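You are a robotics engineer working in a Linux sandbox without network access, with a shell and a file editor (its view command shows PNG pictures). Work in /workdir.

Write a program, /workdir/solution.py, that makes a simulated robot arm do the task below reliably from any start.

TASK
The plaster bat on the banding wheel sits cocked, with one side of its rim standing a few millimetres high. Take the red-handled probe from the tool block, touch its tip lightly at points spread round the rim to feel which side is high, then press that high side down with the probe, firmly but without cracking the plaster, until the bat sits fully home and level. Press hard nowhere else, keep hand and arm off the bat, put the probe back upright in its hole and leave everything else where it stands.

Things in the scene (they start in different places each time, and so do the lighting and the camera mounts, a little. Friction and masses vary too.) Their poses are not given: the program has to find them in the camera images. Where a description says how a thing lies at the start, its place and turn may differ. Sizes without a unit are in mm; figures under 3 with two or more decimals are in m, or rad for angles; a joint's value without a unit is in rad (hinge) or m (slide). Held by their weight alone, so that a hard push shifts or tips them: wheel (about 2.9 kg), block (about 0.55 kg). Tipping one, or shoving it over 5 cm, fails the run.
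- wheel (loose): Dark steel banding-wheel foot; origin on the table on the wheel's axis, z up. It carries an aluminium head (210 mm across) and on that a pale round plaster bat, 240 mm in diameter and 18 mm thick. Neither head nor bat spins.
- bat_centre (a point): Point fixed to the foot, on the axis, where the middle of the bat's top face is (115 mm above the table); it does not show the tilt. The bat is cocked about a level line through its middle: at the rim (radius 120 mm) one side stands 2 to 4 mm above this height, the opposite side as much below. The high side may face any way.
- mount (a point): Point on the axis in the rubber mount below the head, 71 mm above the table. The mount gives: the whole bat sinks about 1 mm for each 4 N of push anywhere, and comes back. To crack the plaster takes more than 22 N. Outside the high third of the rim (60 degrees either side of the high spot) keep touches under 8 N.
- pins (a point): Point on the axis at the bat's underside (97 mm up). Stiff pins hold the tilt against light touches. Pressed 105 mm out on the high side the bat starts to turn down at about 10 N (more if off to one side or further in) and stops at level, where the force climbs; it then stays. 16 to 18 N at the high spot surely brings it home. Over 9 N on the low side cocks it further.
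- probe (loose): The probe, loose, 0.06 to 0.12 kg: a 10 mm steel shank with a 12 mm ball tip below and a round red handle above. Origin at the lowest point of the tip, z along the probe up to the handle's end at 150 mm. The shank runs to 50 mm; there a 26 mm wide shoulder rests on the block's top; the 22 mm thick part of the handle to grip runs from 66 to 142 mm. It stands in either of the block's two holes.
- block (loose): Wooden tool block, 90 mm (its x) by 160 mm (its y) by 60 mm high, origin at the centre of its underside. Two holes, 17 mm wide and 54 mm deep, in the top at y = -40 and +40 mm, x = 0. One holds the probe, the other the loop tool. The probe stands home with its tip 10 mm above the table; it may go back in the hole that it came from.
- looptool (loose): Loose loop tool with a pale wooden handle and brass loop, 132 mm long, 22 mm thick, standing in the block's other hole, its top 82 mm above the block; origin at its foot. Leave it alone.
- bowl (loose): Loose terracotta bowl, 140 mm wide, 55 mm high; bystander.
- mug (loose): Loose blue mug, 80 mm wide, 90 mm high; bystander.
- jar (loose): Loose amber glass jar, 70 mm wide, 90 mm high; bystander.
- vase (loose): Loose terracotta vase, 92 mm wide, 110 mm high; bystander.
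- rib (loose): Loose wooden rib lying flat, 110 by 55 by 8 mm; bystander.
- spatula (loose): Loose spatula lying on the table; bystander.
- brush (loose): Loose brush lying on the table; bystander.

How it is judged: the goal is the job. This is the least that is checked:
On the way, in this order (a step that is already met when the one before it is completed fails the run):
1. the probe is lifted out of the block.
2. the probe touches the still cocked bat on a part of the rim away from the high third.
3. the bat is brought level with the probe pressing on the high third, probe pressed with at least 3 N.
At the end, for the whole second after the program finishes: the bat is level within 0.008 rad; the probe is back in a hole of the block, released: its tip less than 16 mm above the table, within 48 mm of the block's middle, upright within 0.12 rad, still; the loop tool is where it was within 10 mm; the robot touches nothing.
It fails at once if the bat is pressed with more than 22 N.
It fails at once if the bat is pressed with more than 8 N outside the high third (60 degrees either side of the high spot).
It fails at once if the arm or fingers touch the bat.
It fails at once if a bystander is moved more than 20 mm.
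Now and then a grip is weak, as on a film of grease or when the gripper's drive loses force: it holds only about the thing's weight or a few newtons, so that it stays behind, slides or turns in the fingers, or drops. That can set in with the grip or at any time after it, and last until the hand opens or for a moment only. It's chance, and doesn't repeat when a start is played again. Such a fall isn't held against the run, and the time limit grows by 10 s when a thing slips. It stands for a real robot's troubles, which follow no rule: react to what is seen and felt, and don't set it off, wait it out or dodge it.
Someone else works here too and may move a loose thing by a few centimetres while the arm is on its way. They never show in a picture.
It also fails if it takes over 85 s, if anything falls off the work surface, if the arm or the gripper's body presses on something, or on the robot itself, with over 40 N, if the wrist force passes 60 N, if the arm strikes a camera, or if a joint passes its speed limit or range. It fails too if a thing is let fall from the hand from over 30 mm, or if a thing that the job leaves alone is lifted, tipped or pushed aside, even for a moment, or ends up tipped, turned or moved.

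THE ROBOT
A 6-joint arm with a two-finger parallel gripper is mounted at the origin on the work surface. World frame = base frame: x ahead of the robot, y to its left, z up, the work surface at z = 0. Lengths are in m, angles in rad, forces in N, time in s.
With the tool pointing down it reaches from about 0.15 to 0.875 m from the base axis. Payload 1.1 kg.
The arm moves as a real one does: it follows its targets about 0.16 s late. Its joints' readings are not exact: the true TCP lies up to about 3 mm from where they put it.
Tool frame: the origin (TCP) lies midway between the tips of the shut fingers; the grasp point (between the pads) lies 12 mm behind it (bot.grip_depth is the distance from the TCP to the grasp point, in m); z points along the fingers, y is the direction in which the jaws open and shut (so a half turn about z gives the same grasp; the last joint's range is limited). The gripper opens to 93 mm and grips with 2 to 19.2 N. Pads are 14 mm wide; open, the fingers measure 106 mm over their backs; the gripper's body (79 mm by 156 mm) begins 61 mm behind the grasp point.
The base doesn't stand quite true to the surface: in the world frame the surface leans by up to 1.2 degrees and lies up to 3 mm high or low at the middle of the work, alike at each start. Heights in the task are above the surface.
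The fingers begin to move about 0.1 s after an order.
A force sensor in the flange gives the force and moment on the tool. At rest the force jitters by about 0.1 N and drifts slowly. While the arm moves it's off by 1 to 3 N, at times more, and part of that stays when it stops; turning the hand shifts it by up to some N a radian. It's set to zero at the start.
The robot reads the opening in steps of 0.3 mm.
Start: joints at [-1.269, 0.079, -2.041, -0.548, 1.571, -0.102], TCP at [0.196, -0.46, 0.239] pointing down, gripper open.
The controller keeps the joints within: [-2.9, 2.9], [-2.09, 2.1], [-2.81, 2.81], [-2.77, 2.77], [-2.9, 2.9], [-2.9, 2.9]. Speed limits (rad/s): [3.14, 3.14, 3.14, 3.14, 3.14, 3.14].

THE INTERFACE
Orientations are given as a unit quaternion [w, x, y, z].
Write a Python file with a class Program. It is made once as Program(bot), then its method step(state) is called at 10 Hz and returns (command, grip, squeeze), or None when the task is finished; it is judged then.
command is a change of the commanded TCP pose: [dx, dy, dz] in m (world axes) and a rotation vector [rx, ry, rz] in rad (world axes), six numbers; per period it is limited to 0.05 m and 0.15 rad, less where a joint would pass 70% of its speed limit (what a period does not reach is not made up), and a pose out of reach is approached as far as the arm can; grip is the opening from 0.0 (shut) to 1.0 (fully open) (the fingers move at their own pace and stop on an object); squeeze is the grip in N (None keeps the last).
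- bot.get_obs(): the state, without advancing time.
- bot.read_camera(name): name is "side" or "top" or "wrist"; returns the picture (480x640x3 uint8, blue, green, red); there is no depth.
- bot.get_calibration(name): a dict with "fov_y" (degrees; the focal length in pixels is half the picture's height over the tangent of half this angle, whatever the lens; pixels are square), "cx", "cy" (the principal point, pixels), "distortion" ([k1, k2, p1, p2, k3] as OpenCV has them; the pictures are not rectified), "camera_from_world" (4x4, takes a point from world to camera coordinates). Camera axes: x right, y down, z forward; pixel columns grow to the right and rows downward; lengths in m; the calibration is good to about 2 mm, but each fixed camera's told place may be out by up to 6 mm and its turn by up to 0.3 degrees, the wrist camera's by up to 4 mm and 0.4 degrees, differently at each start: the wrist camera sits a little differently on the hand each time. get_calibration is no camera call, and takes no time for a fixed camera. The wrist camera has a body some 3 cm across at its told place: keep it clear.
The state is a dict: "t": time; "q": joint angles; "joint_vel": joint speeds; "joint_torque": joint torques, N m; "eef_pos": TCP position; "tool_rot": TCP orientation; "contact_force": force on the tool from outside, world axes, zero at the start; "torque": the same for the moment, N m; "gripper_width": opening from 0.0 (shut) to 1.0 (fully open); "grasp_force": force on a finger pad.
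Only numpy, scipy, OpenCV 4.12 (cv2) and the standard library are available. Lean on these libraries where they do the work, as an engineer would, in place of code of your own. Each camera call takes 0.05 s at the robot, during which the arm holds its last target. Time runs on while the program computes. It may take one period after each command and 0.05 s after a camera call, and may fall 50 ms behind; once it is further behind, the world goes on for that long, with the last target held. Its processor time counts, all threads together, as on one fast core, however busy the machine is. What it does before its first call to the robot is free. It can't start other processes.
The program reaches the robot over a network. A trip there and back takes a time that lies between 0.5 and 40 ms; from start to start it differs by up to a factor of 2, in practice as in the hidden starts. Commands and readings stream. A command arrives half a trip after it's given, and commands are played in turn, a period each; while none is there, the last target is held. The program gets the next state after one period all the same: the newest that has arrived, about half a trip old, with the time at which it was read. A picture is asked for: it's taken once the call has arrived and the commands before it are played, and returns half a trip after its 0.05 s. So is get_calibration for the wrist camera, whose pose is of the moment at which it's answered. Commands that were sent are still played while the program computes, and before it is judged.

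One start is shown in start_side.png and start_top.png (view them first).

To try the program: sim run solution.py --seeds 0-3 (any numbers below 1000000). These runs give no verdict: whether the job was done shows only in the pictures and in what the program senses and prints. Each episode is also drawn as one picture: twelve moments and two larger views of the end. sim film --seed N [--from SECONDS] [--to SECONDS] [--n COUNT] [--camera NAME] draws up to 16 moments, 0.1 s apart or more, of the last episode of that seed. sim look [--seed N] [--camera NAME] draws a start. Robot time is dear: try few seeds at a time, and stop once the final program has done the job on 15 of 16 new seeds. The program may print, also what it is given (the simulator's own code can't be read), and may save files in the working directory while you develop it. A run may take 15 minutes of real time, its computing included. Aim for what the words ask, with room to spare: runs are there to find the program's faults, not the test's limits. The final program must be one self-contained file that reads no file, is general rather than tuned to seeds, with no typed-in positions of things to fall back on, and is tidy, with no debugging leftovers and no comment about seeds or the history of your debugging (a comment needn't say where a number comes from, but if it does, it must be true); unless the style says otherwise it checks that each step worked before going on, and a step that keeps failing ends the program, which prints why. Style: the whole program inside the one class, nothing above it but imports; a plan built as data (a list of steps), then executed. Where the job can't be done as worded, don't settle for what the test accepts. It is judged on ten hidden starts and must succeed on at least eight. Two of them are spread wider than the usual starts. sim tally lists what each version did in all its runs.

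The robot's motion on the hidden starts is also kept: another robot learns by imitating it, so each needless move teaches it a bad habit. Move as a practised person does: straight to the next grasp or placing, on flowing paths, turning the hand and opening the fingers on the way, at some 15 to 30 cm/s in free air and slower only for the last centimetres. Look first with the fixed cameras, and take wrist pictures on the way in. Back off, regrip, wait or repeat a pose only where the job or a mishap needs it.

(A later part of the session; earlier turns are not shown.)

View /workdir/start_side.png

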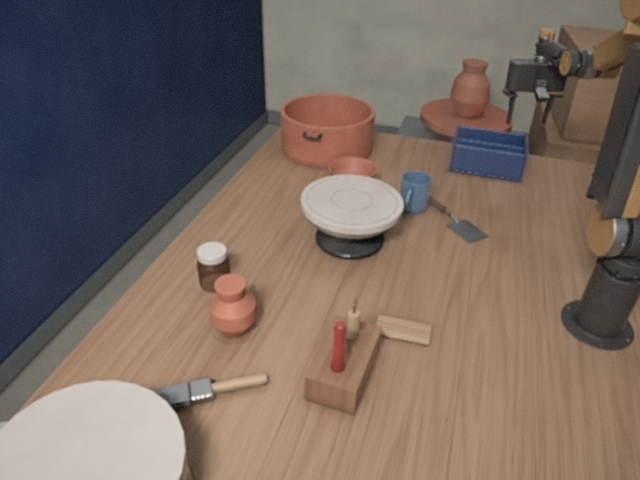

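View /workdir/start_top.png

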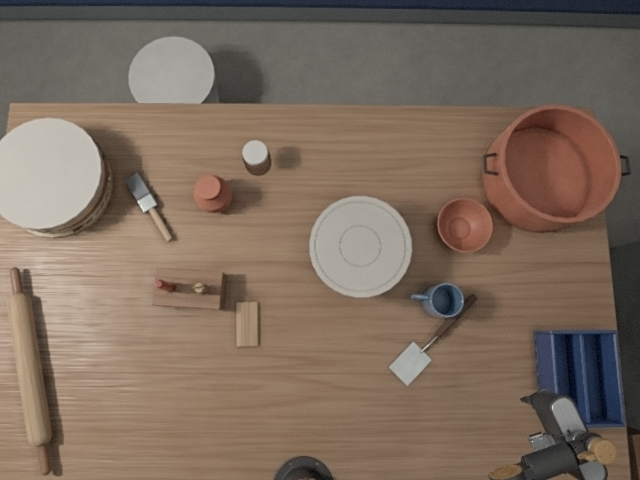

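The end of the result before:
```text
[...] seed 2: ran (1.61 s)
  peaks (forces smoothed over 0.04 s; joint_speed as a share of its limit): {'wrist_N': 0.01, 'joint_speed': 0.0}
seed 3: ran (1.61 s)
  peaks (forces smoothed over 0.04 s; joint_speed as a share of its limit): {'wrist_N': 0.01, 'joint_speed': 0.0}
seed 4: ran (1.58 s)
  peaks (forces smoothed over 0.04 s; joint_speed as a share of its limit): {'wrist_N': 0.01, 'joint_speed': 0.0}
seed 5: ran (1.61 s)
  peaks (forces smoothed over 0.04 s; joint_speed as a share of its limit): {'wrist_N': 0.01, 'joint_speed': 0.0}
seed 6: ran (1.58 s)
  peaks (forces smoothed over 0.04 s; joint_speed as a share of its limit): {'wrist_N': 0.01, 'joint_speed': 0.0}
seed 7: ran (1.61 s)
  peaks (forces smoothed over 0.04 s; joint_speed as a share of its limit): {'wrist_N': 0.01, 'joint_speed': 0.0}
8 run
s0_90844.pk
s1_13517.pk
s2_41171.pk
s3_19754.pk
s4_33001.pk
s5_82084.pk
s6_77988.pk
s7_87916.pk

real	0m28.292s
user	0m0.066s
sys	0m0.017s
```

```bash
cd /workdir; cat > dev/m.py <<'E'
import pickle,glob,cv2,numpy as np
from scipy.spatial.transform import Rotation as R
np.set_printoptions(precision=4,suppress=True)
D=[pickle.load(open(f,'rb')) for f in sorted(glob.glob('data/s*.pk'))]
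for n in('top','side'):
    ims=[d[n][0] for d in D]
    cv2.imwrite(f'pics/m_{n}.png',np.vstack([np.hstack(ims[i:i+2]) for i in range(0,8,2)]))
for d in D:
    s=d['state'];T=np.eye(4);T[:3,:3]=R.from_quat(np.roll(s['tool_rot'],-1)).as_matrix();T[:3,3]=s['eef_pos']
    X=np.linalg.inv(T)@np.linalg.inv(d['wrist'][1]['camera_from_world'])
    print(X[:3].ravel(), d['wrist'][1]['fov_y'],np.linalg.inv(d['top'][1]['camera_from_world'])[:3,3],np.linalg.inv(d['side'][1]['camera_from_world'])[:3,3])
print(T)
E
python3 dev/m.py
```

View /workdir/pics/m_top.png

View /workdir/pics/m_side.png

```text
[-0.0006 -0.949  -0.3154  0.0838  1.     -0.0004 -0.0006  0.0164  0.0004
 -0.3154  0.949  -0.143 ] 57.396107049022355 [ 0.3738 -0.0313  1.2409] [0.3337 0.9047 0.754 ]
[-0.0006 -0.949  -0.3154  0.0838  1.     -0.0005 -0.0006  0.0164  0.0004
 -0.3154  0.949  -0.143 ] 57.396107049022355 [ 0.3913 -0.0416  1.2197] [0.3341 0.8905 0.7395]
[-0.0006 -0.949  -0.3153  0.0838  1.     -0.0004 -0.0006  0.0164  0.0004
 -0.3153  0.949  -0.143 ] 57.396107049022355 [ 0.3853 -0.0144  1.2464] [0.33   0.9083 0.7758]
[-0.0006 -0.949  -0.3153  0.0838  1.     -0.0005 -0.0005  0.0164  0.0004
 -0.3153  0.949  -0.143 ] 57.396107049022355 [ 0.3983 -0.0312  1.2471] [0.3136 0.9143 0.7405]
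[-0.0006 -0.949  -0.3153  0.0838  1.     -0.0005 -0.0006  0.0164  0.0004
 -0.3153  0.949  -0.143 ] 57.396107049022355 [ 0.3749 -0.0444  1.2441] [0.3493 0.8773 0.7682]
[-0.0006 -0.949  -0.3154  0.0838  1.     -0.0005 -0.0006  0.0164  0.0004
 -0.3154  0.949  -0.143 ] 57.396107049022355 [ 0.3838 -0.0193  1.2321] [0.3167 0.9013 0.7595]
[-0.0006 -0.949  -0.3154  0.0838  1.     -0.0004 -0.0006  0.0164  0.0004
 -0.3154  0.949  -0.143 ] 57.396107049022355 [ 0.4109 -0.0453  1.2341] [0.3342 0.8909 0.7527]
[-0.0006 -0.949  -0.3154  0.0838  1.     -0.0005 -0.0006  0.0164  0.0004
 -0.3154  0.949  -0.143 ] 57.396107049022355 [ 0.3706 -0.0405  1.2248] [0.3157 0.886  0.7599]
[[ 0.3929 -0.9196 -0.0007  0.1963]
 [-0.9196 -0.3929  0.0024 -0.4592]
 [-0.0025 -0.0003 -1.      0.2376]
 [ 0.      0.      0.      1.    ]]
```

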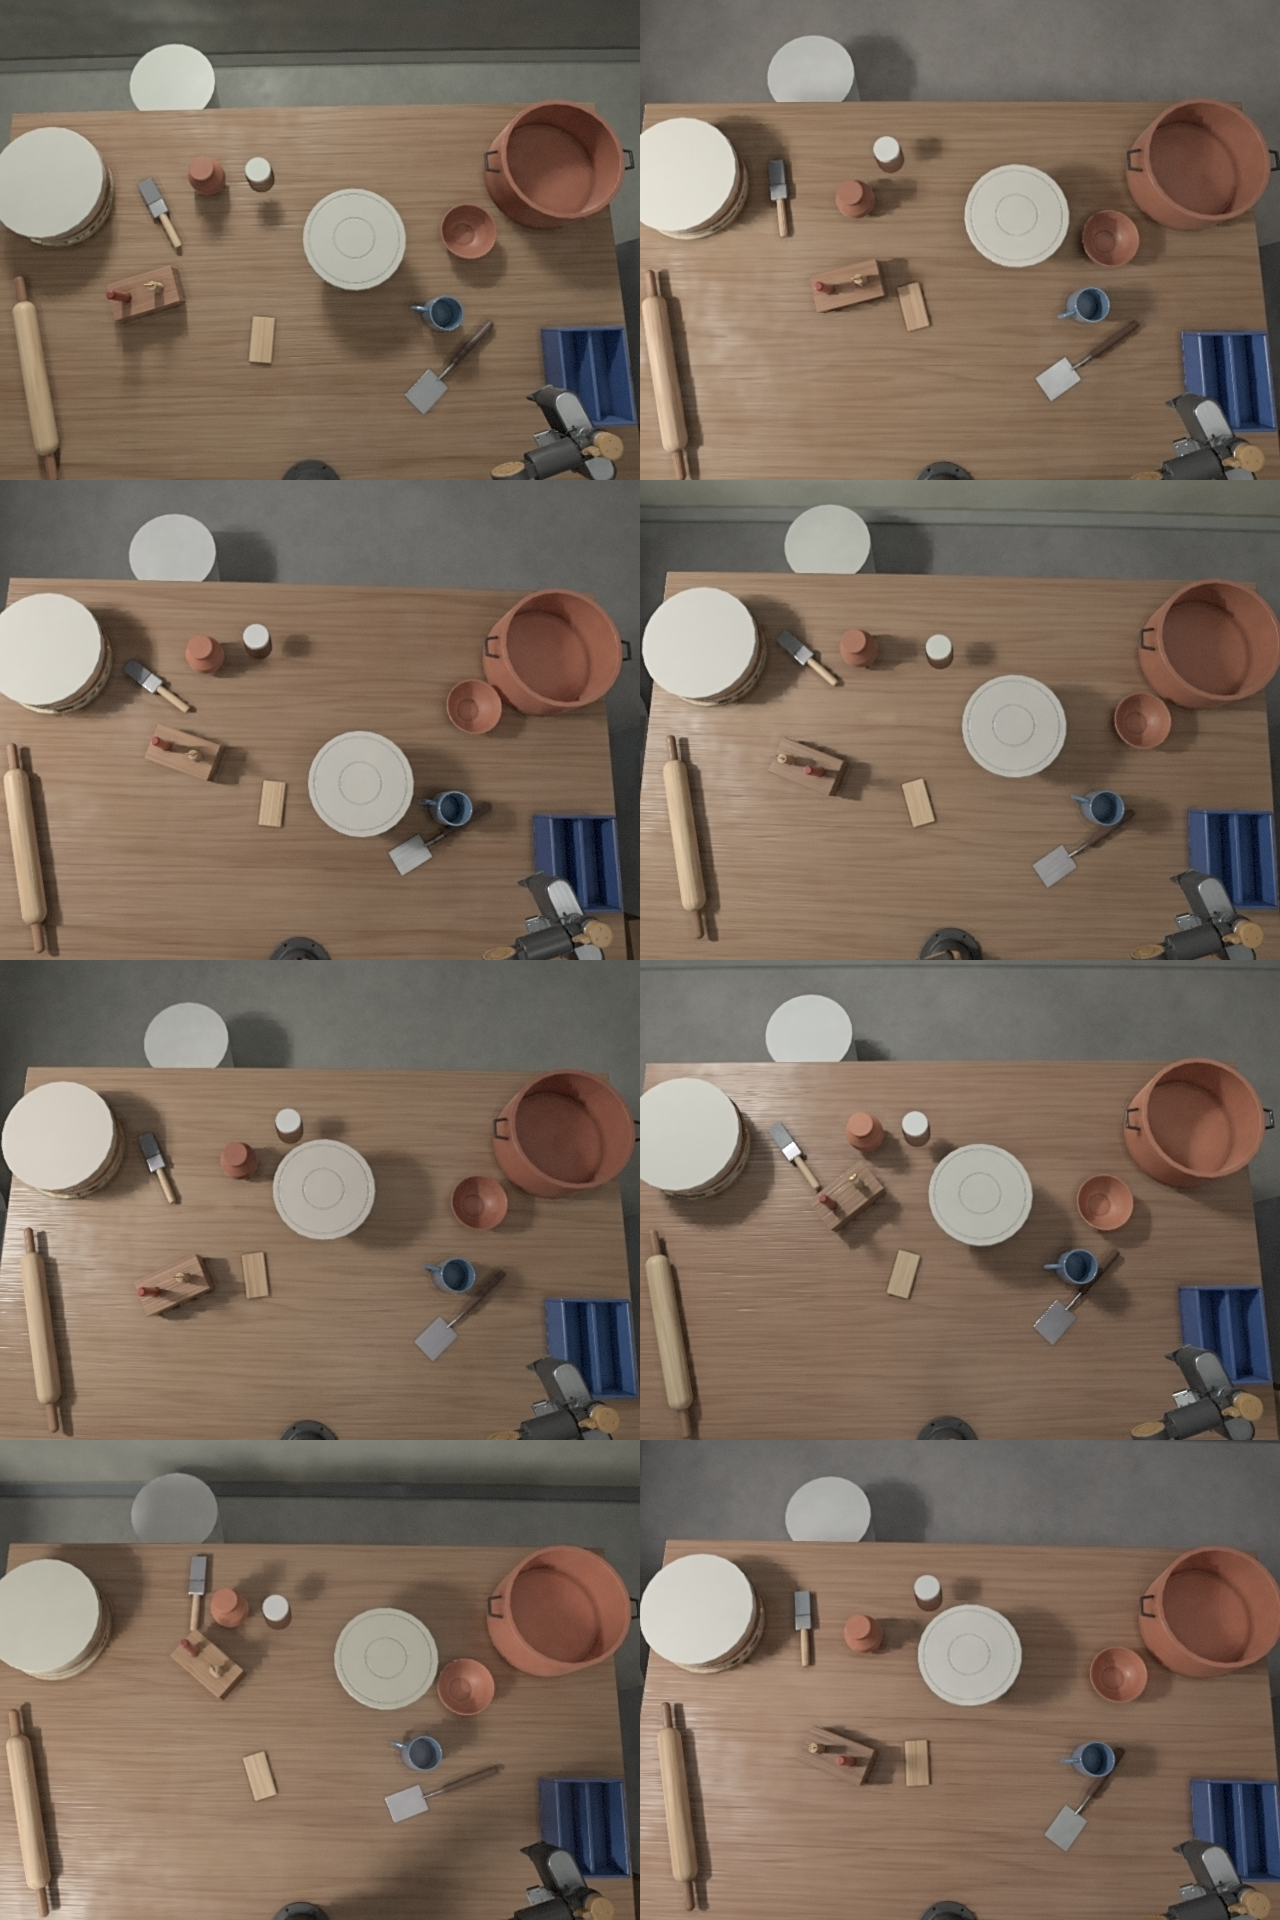

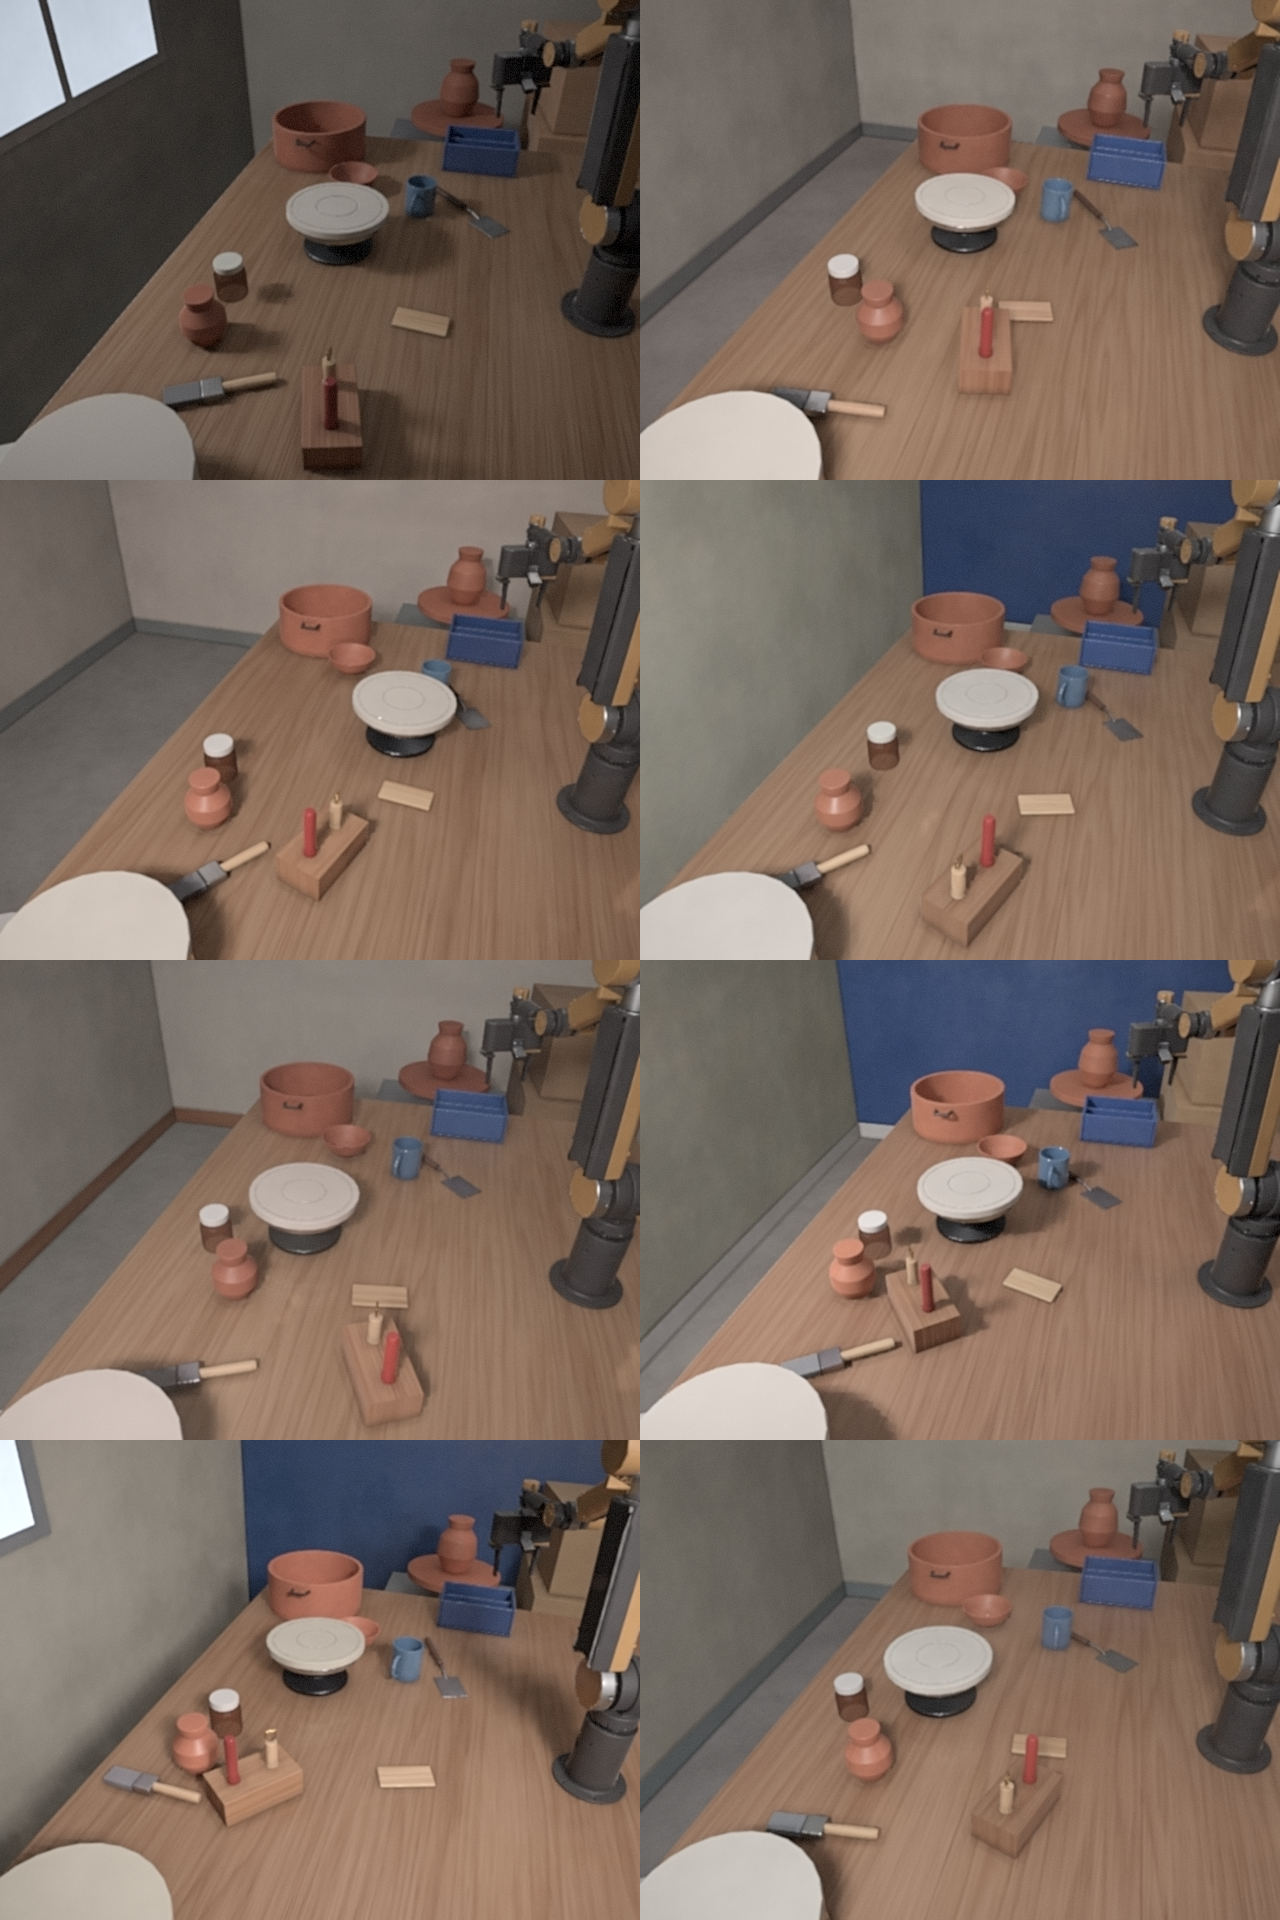

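```bash
cd /workdir; cat > dev/m2.py <<'E'
import pickle,glob,cv2,numpy as np
D=[pickle.load(open(f,'rb')) for f in sorted(glob.glob('data/s*.pk'))]
ims=[d['wrist'][0][280:] for d in D]
cv2.imwrite(f'pics/m_w.png',np.vstack([np.hstack(ims[i:i+2]) for i in range(0,8,2)]))
rows=[]
for d in D:
    r=[]
    for n in('top','side'):
        im=cv2.GaussianBlur(d[n][0],(0,0),0.8).astype(np.float32)+4
        b,g,rr=cv2.split(im)
        red=np.log(rr/g)-1.0*np.log(g/b)
        r.append(np.clip(red*255,0,255).astype(np.uint8))
    rows.append(np.hstack(r))
o=np.vstack([np.hstack(rows[i:i+2]) for i in range(0,8,2)])
cv2.imwrite('pics/m_red.png',cv2.resize(o,None,fx=.7,fy=.7,interpolation=cv2.INTER_AREA))
E
python3 dev/m2.py
```

View /workdir/pics/m_w.png

View /workdir/pics/m_red.png

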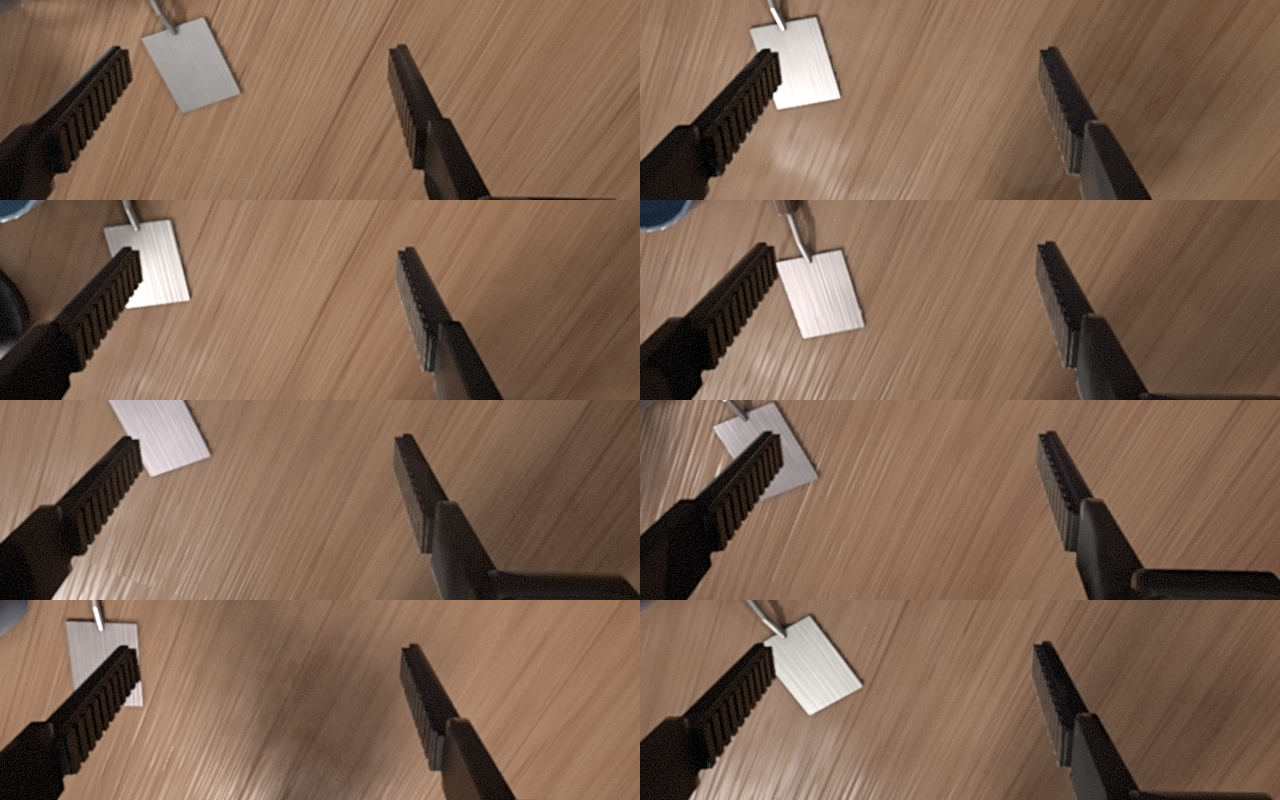

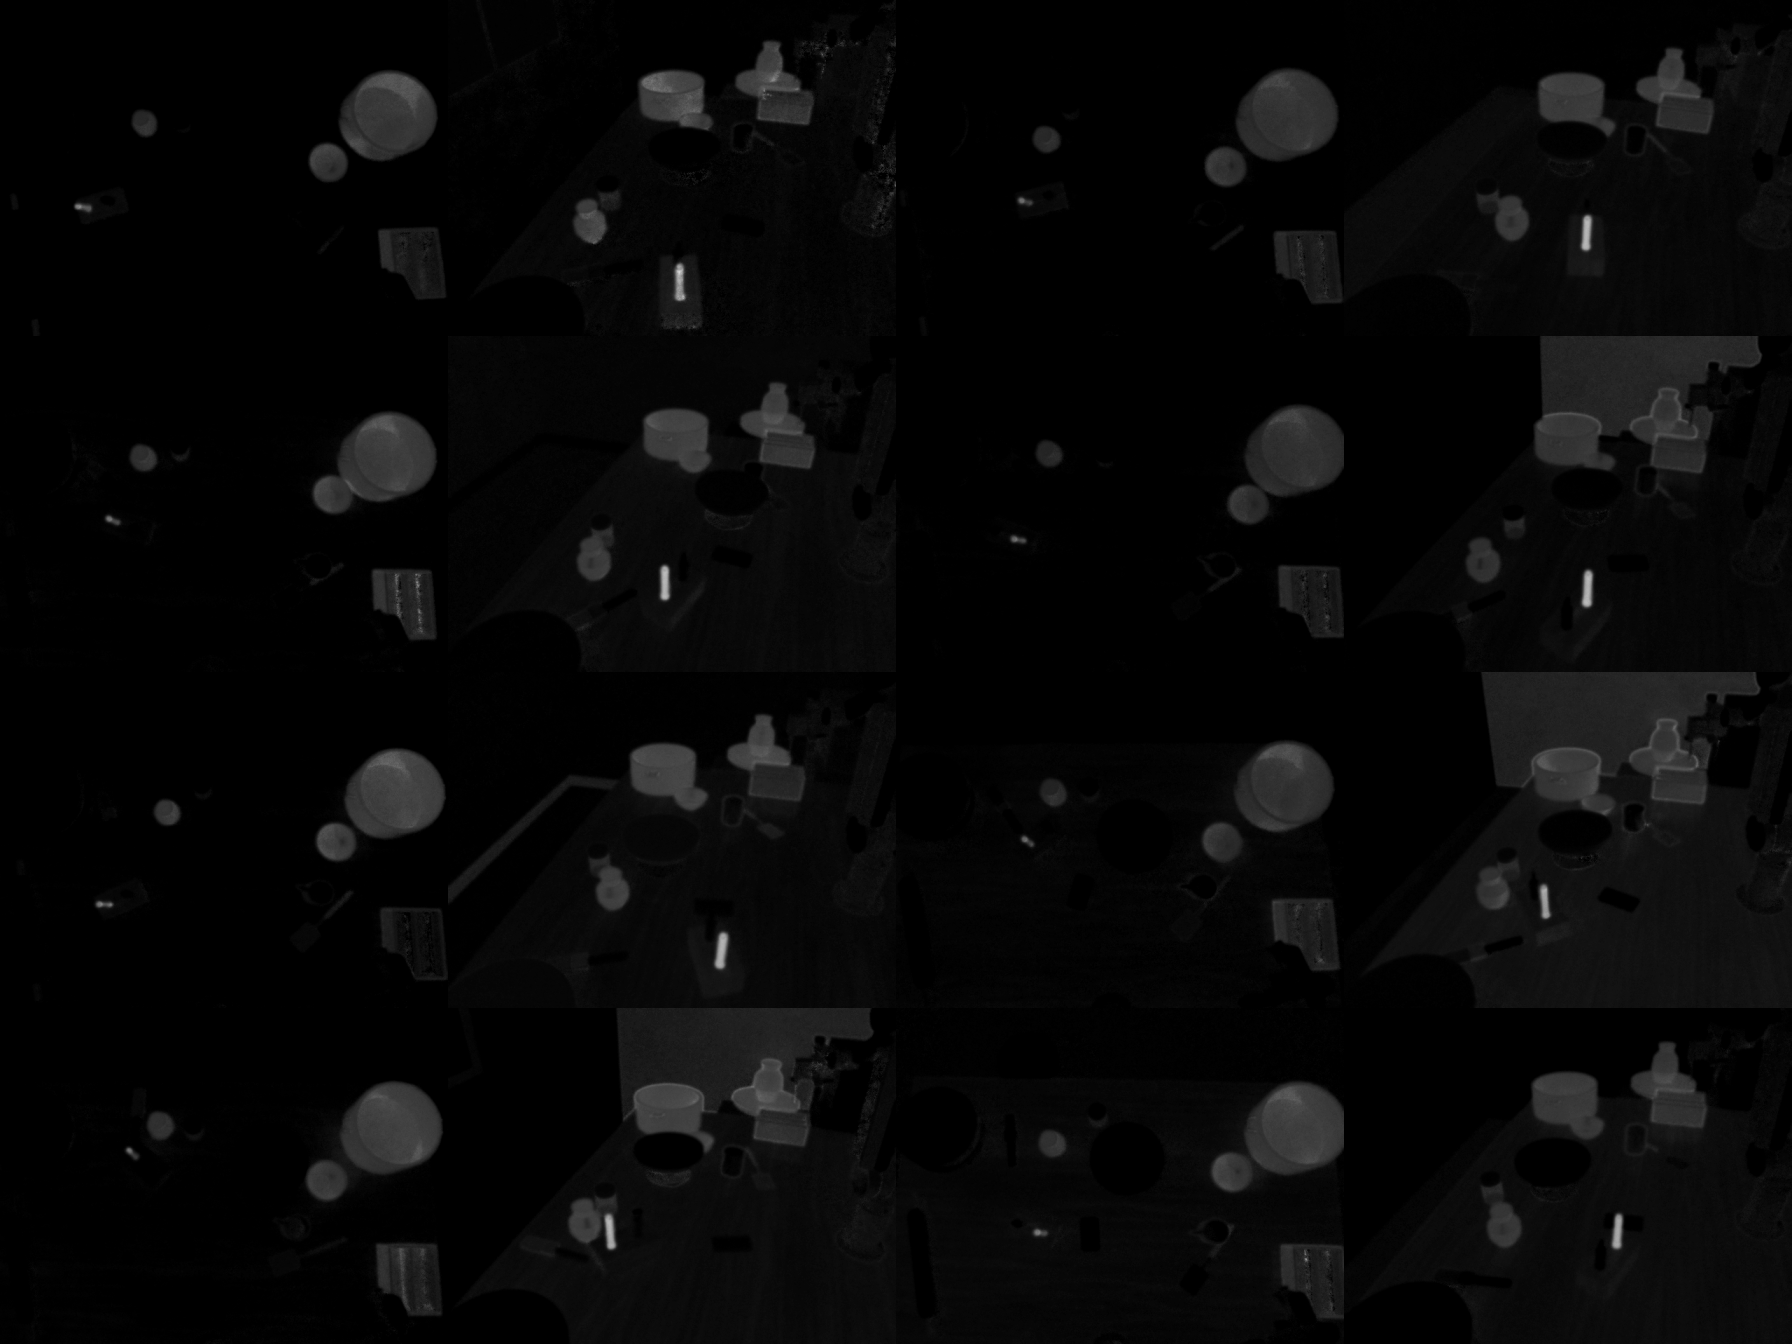

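```bash
cd /workdir; cat > dev/base.py <<'E'
import numpy as np, pickle, time, cv2
from scipy.spatial.transform import Rotation as R
class Program:
    def __init__(s,bot):
        s.bot=bot; s.log=[]; s.pics=[]; s.tag=''; s.g=s.run(); s.grip=1.; s.sq=19.2; s.pos=None
    def step(s,st):
        s.st=st
        if s.pos is None:
            s.pos=st['eef_pos'].copy(); s.rot=R.from_quat(np.roll(st['tool_rot'],-1))
        try: p,r=next(s.g)
        except StopIteration:
            pickle.dump((s.log,s.pics),open('/workdir/data/x_%d.pk'%(time.time_ns()%10**9),'wb')); return None
        c=np.r_[p-s.pos,(r*s.rot.inv()).as_rotvec()]
        s.pos=np.array(p);s.rot=r
        s.log.append(dict(st,cmd=s.pos.copy(),tag=s.tag))
        return c,s.grip,s.sq
    def pic(s,n):
        c0=s.bot.get_calibration(n);t0=s.bot.get_obs()['t'];im=s.bot.read_camera(n);t1=s.bot.get_obs()['t'];c=s.bot.get_calibration(n)
        s.pics.append(dict(n=n,im=im,c0=c0,c=c,t0=t0,t1=t1,st=s.bot.get_obs(),tag=s.tag));return im,c
    def hit(s,c,uv,z):
        f=240/np.tan(np.radians(c['fov_y'])/2);K=np.array([[f,0,c['cx']],[0,f,c['cy']],[0,0,1]])
        n=cv2.undistortPoints(np.array(uv,float).reshape(-1,1,2),K,c['distortion'])[:,0]
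        T=np.linalg.inv(c['camera_from_world']);d=np.c_[n,np.ones(len(n))]@T[:3,:3].T
        return T[:3,3]+d*((z-T[2,3])/d[:,2])[:,None]
    def red(s,im):
        b,g,r=cv2.split(cv2.GaussianBlur(im,(0,0),.8).astype(np.float32)+4)
        return (np.log(r*b/g/g)>.45)&(r>1.6*g)
    def blob(s,im):
        n,l,stt,c=cv2.connectedComponentsWithStats(s.red(im).astype(np.uint8));k=1+np.argmax(stt[1:,4]);return c[k],l==k
    def bat(s,im,c):
        h=cv2.cvtColor(cv2.GaussianBlur(im,(0,0),1),cv2.COLOR_BGR2HSV);m=((h[...,1]<50)&(h[...,2]>120)).astype(np.uint8)
        best=None
        for k in cv2.findContours(m,cv2.RETR_LIST,cv2.CHAIN_APPROX_NONE)[0]:
            if len(k)<150: continue
            p=s.hit(c,k[:,0],.115)[:,:2];a=np.linalg.lstsq(np.c_[2*p,np.ones(len(p))],(p**2).sum(1),rcond=None)[0]
            e=np.abs(np.linalg.norm(p-a[:2],axis=1)-.12).mean()
            if best is None or e<best[0]:best=(e,a[:2])
        return best[1]
    def move(s,p,r=None,v=.25):
        p=np.array(p,float);r=s.rot if r is None else r;p0,r0=s.pos.copy(),s.rot;w=(r*r0.inv()).as_rotvec()
        n=int(max(3,np.linalg.norm(p-p0)/v*15,np.linalg.norm(w)*15))
        for i in range(1,n+1):
            u=.5-.5*np.cos(np.pi*i/n);yield p0+u*(p-p0),R.from_rotvec(w*u)*r0
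    def wait(s,n):
        for i in range(n): yield s.pos,s.rot
    def touch(s,lim=2.5,v=.003,hold=4,maxd=.03):
        yield from s.wait(3)
        for i in range(3): yield s.pos-[0,0,v/10],s.rot
        f0=s.st['contact_force'][2]
        for i in range(int(maxd/v*10)):
            if s.st['contact_force'][2]-f0>lim:break
            yield s.pos-[0,0,v/10],s.rot
        yield from s.wait(hold)
E
cat dev/base.py > dev/x1.py; cat >> dev/x1.py <<'E'
    def run(s):
        im,c=s.pic('top');B=s.bat(im,c);pt=s.hit(c,s.blob(im)[0],.115)[0]
        im,c=s.pic('side');ps=s.hit(c,s.blob(im)[0],.115)[0];s.pic('wrist')
        print(B,pt,ps);P=pt[:2]
        r=R.from_euler('z',.2)*R.from_euler('x',np.pi)
        s.tag='go'
        yield from s.move([.45,0,.3],r)
        yield from s.wait(5);s.pic('wrist')
        yield from s.move([*P,.26],r)
        s.pic('wrist')
        yield from s.wait(6);s.pic('wrist')
        yield from s.move([*P,.19],r);yield from s.wait(6);im,c=s.pic('wrist')
        yield from s.move([*P,.175],r);yield from s.wait(6);im,c=s.pic('wrist')
        yield from s.move([*P,.105],r,.1);yield from s.wait(4);s.pic('wrist')
        s.tag='palm'
        yield from s.touch(2,.005,maxd=.03);s.pic('wrist');s.pic('side')
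        print('palm',s.st['eef_pos'],s.st['contact_force'])
        yield from s.move(s.pos+[0,0,.003])
        s.tag='grip';s.grip=0
        yield from s.wait(12);s.pic('wrist');zg=s.st['eef_pos'][2]
        s.tag='lift'
        yield from s.move(s.pos+[0,0,.07],r,.15);yield from s.wait(5);s.pic('wrist')
        yield from s.move([*P,zg+.16],r,.15);yield from s.wait(5);s.pic('wrist');s.pic('side');s.pic('top')
        s.tag='carry'
        Z=[]
        for k,a in enumerate(np.radians([90,0,-90,180])):
            q=B+.105*np.array([np.cos(a),np.sin(a)])
            s.tag='hop'
            yield from s.move([*q,zg+.13]);yield from s.wait(3);s.pic('wrist')
            yield from s.move([*q,zg+.119],v=.05)
            s.tag='touch%d'%k
            yield from s.touch(.8)
            print(s.st['eef_pos'],s.st['contact_force']);Z.append(s.st['eef_pos'][2])
            yield from s.move(s.pos+[0,0,.015],v=.05)
        a=np.arctan2(Z[0]-Z[2],Z[1]-Z[3]);q=B+.105*np.array([np.cos(a),np.sin(a)]);print(a)
        s.tag='hop'
        yield from s.move([*q,zg+.13]);yield from s.move([*q,max(Z)+.004],v=.05)
        s.tag='press'
        yield from s.touch(14.5,.003,8);s.pic('wrist')
        for i in range(30): yield s.pos+[0,0,.0004],s.rot
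        s.tag='back'
        yield from s.move([*q,zg+.16]);yield from s.move([*P,zg+.16]);yield from s.move([*P,zg+.06]);yield from s.wait(4);s.pic('wrist')
        s.tag='ins'
        yield from s.touch(3,.02,maxd=.062)
        s.grip=.7;yield from s.wait(8);yield from s.move(s.pos+[0,0,.1])
E
rm -f data/x_*; time sim run dev/x1.py --seeds 1
```

```text
seed 1: stopped at 85.00 s: out of time (85.0 s)
  peaks (forces smoothed over 0.04 s; joint_speed as a share of its limit): {'wrist_N': 15.09, 'joint_speed': 0.24}
  printed:
    [ 0.58278172 -0.10540755] [0.46208294 0.45541194 0.115     ] [0.46274727 0.43197062 0.115     ]
    palm [0.46287176 0.45526726 0.07776304] [2.17576425 9.09800354 5.6941848 ]
    [ 0.58319082 -0.00105039  0.17931814] [1.88827389 8.81475906 1.84499661]
    [ 0.68825397 -0.10600175  0.17438997] [1.65979322 9.0619771  2.50036945]
    [ 0.58315514 -0.21112684  0.17213649] [2.26876351 9.47068355 1.69104367]
    [ 0.47796146 -0.10601835  0.1927592 ] [ 2.17777613  8.99443188 -0.18425044]
    2.7689031744771104
seed 1 drawn, picture: /workdir/pics/film_9_1.png
1 run

real	6m8.332s
user	0m0.059s
sys	0m0.028s
```

View /workdir/pics/film_9_1.png

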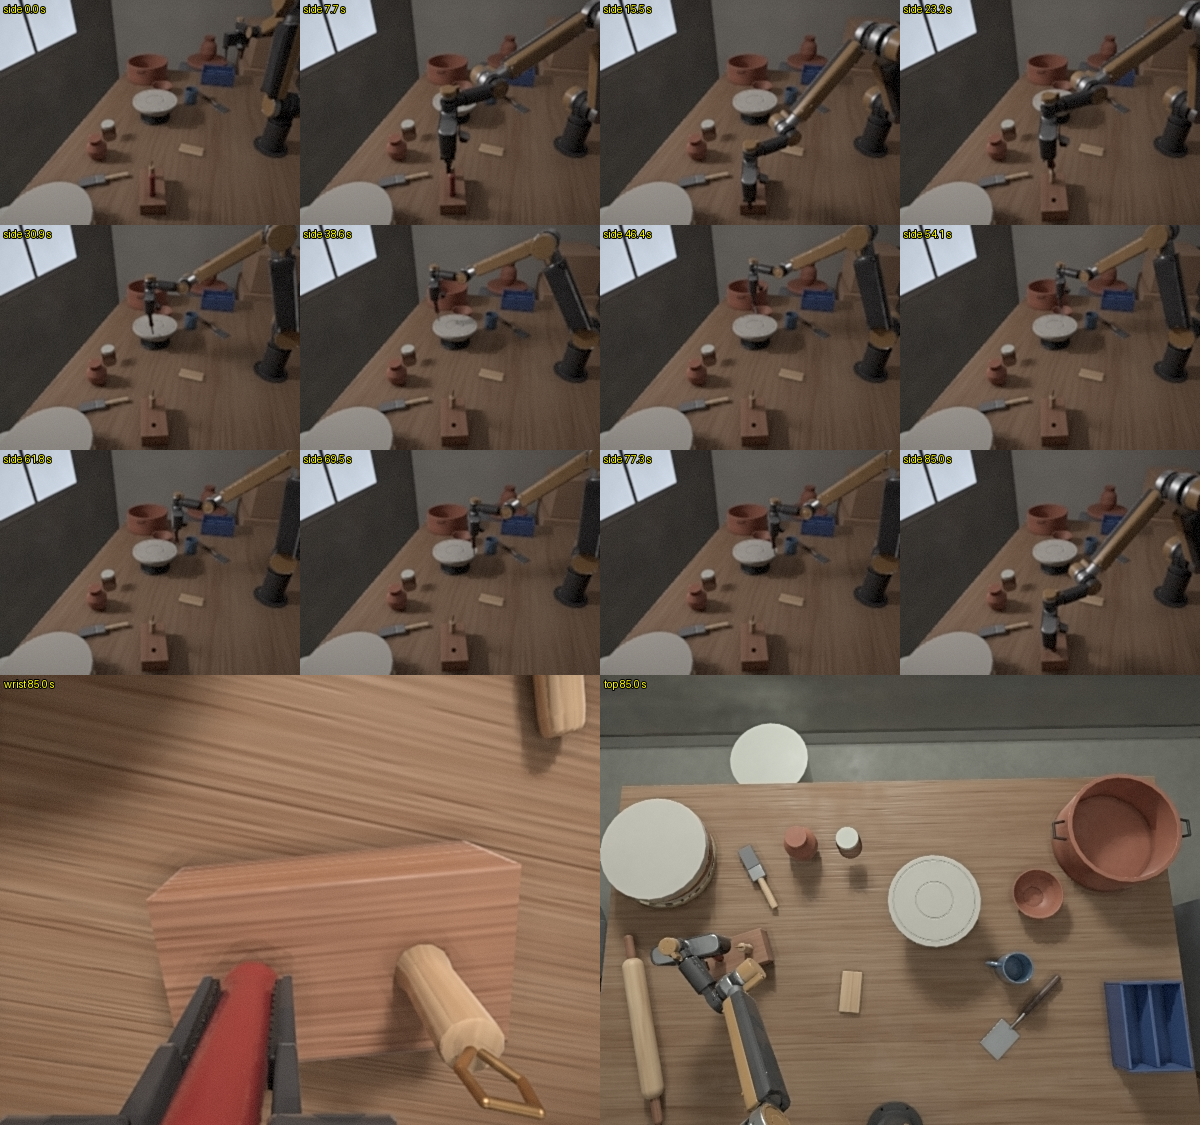

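```bash
cd /workdir; time sim film --seed 1 --from 15 --to 19 --n 4 --camera side;  sim film --seed 1 --from 9 --to 31 --n 12 --camera wrist
```

```text
picture: /workdir/pics/part_0_1.png
picture: /workdir/pics/part_1_1.png

real	0m2.078s
user	0m0.049s
sys	0m0.016s
```

View /workdir/pics/part_0_1.png

View /workdir/pics/part_1_1.png

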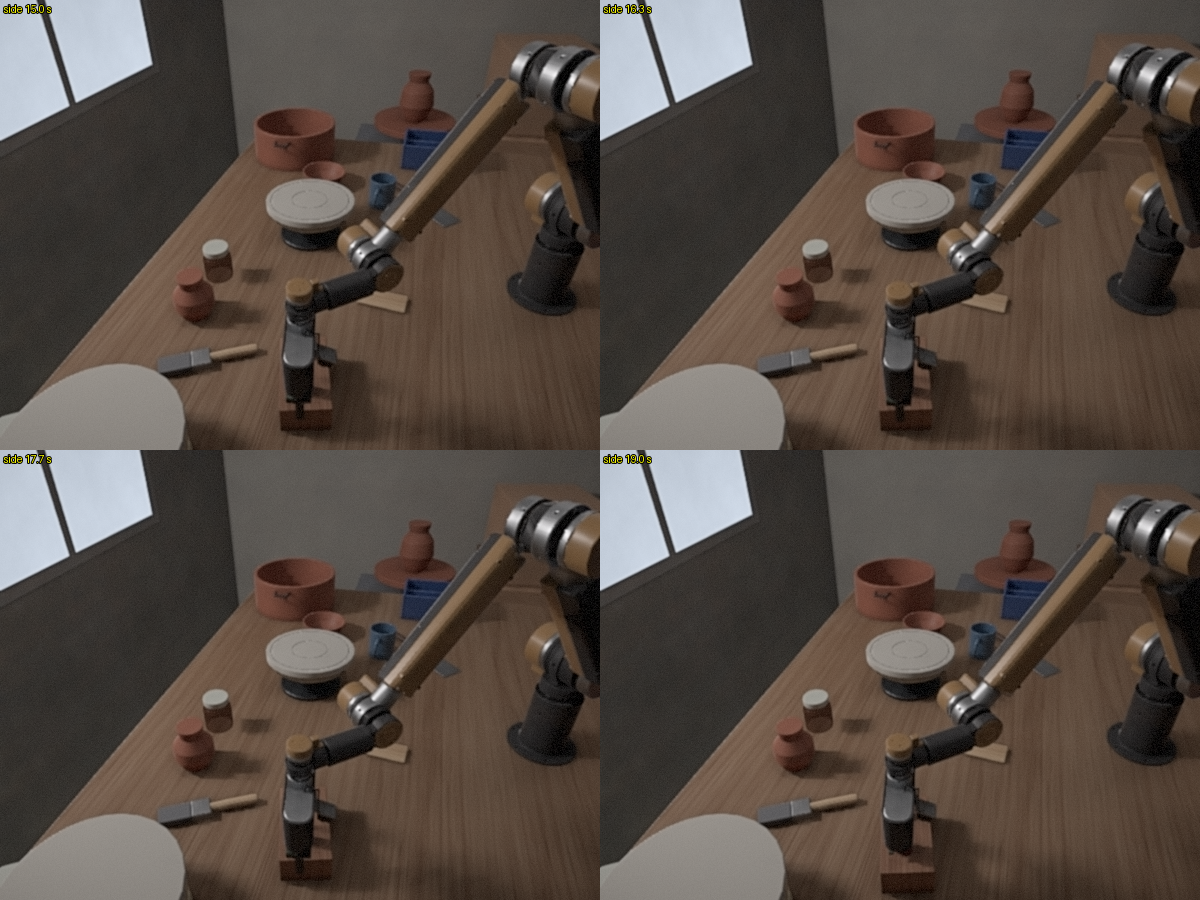

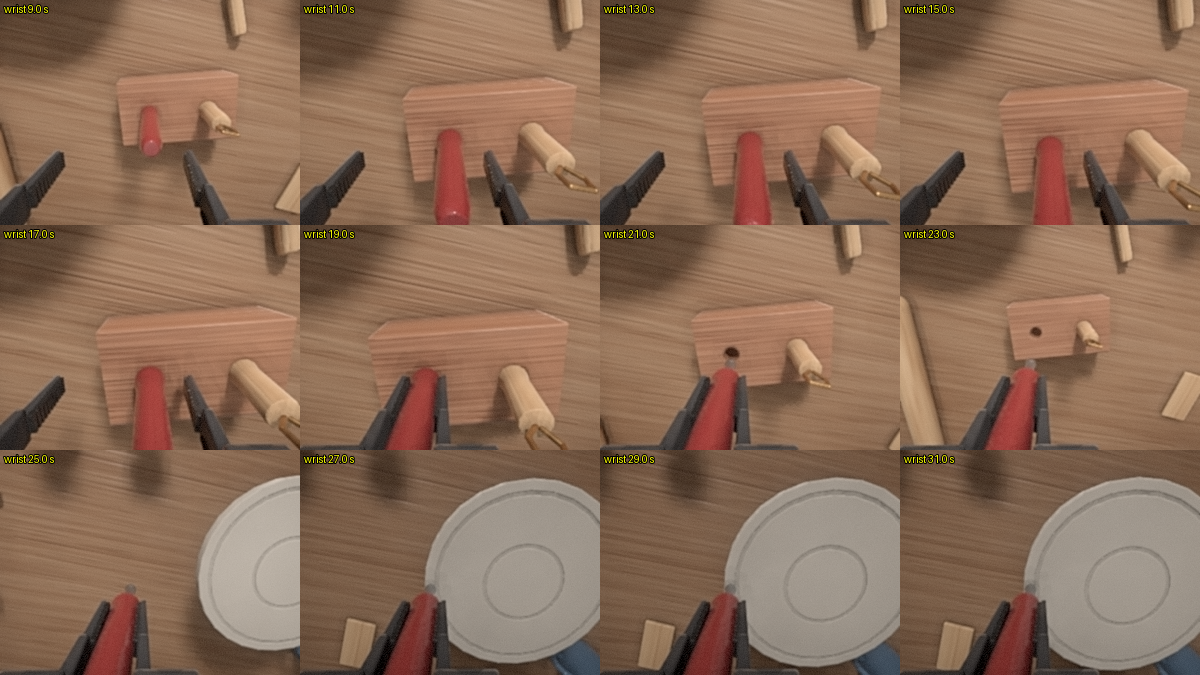

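```bash
cd /workdir; python3 - <<'E'
s=open('dev/base.py').read()
s=s.replace("        s.st=st\n","        s.st=st\n        if st['t']>83: s.g=iter([])\n")
s=s.replace("'/workdir/data/x_%d.pk'%(time.time_ns()%10**9)","'/workdir/data/%s_%d.pk'%(s.name,time.time_ns()%10**9)")
open('dev/base.py','w').write(s)
E
cat dev/base.py > dev/x2.py; cat >> dev/x2.py <<'E'
    name='tab'
    def run(s):
        r=R.from_euler('z',.2)*R.from_euler('x',np.pi);s.grip=0
        yield from s.move([.27,-.15,.2],r,.35)
        for q in [(.27,-.15),(.28,.30),(.53,.19),(.79,-.06)]:
            s.tag='hop'
            yield from s.move([*q,.15],v=.4)
            yield from s.move([*q,.016],v=.3)
            s.tag='touch'
            yield from s.touch(2,.008,5,.04)
            print(s.st['eef_pos'],s.st['contact_force'],s.pos)
            s.tag='up'
            yield from s.move(s.pos+[0,0,.003],v=.005)
            yield from s.move([*q,.15],v=.4)
E
cat dev/base.py > dev/x3.py; cat >> dev/x3.py <<'E'
    name='x3'
    def run(s):
        im,c=s.pic('top');B=s.bat(im,c)
        im,c=s.pic('side');ps=s.hit(c,s.blob(im)[0],.105)[0];s.pic('wrist')
        P=ps[:2]
        r=R.from_euler('z',.2)*R.from_euler('x',np.pi)
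        s.tag='go'
        for i,x in enumerate(s.move([*P,.26],r,.35)):
            yield x
            if i in(26,30,33): s.pic('wrist')
        yield from s.wait(5);s.pic('wrist')
        yield from s.move([*P,.18],r);yield from s.wait(5);im,c=s.pic('wrist')
        m=s.blob(im)[1];v,u=np.nonzero(m);k=v<v.min()+12
        f=s.hit(c,[u[k].mean(),v.min()],.056)[0];print(B,ps,f);P=f[:2]-.013*np.array([np.cos(.2),np.sin(.2)])
        yield from s.move([*P,.17],r)
        yield from s.move([*P,.092],r,.15);s.pic('wrist')
        s.tag='palm'
        yield from s.touch(2,.005,maxd=.02);s.pic('wrist')
        print('palm',s.st['eef_pos'],s.st['contact_force'])
        yield from s.move(s.pos+[0,0,.003])
        s.tag='grip';s.grip=0
        yield from s.wait(12);s.pic('wrist');zg=s.st['eef_pos'][2]
        s.tag='lift'
        yield from s.move(s.pos+[0,0,.07],r,.15);yield from s.wait(5);s.pic('wrist')
        yield from s.move([*P,zg+.16],r,.25);yield from s.wait(5);s.pic('wrist');s.pic('side');s.pic('top')
        Z=[]
        for k,a in enumerate(np.radians([90,0,-90,180])):
            q=B+.105*np.array([np.cos(a),np.sin(a)])
            s.tag='hop'
            yield from s.move([*q,zg+.125 if k==0 else Z[0]+.012]);s.pic('wrist')
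            yield from s.move([*q,zg+.11 if k==0 else Z[0]+.003],v=.05)
            s.tag='touch%d'%k
            yield from s.touch(1.5,.004)
            print(s.st['eef_pos'],s.st['contact_force']);Z.append(s.st['eef_pos'][2])
            yield from s.move(s.pos+[0,0,.01],v=.05)
        a=np.arctan2(Z[0]-Z[2],Z[1]-Z[3]);print(a)
E
time (sim run dev/x2.py --seeds 1 & sim run dev/x3.py --seeds 2 ; wait)
```

```text
seed 1: stopped at 9.66 s: the force at the wrist passed 60 N (9.66 s)
  peaks (forces smoothed over 0.04 s; joint_speed as a share of its limit): {'wrist_N': 65.08, 'joint_speed': 0.68}
  printed:
    [ 0.27030092 -0.15069674  0.00071811] [-6.3958935  14.78698991 24.76158933] [ 0.27   -0.15   -0.0016]
seed 1 drawn, picture: /workdir/pics/film_11_1.png
1 run
seed 2: ran (33.71 s)
  peaks (forces smoothed over 0.04 s; joint_speed as a share of its limit): {'wrist_N': 6.6, 'joint_speed': 0.33}; upsets: ['wheel was moved 19 mm at 29.8 s']
  printed:
    [ 0.44310524 -0.13368019] [0.52928177 0.32572443 0.105     ] [0.52301079 0.33504932 0.056     ]
    palm [0.51128366 0.33230707 0.07795872] [-0.75928805  2.60226551  6.09498414]
    [ 0.44362787 -0.02931386  0.17525239] [-1.57499814  3.2687151   3.58276623]
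    [ 0.54853517 -0.13436994  0.17720017] [-0.92899565  3.19263575  2.55184575]
    [ 0.44370224 -0.23954538  0.1774413 ] [-1.01870647  3.62446412  5.62385089]
    [ 0.33855091 -0.13444685  0.1763456 ] [-1.09319447  3.62422673  2.24248322]
    -1.1985863579771399
seed 2 drawn, picture: /workdir/pics/film_10_2.png
1 run

real	2m55.671s
user	0m0.140s
sys	0m0.052s
```

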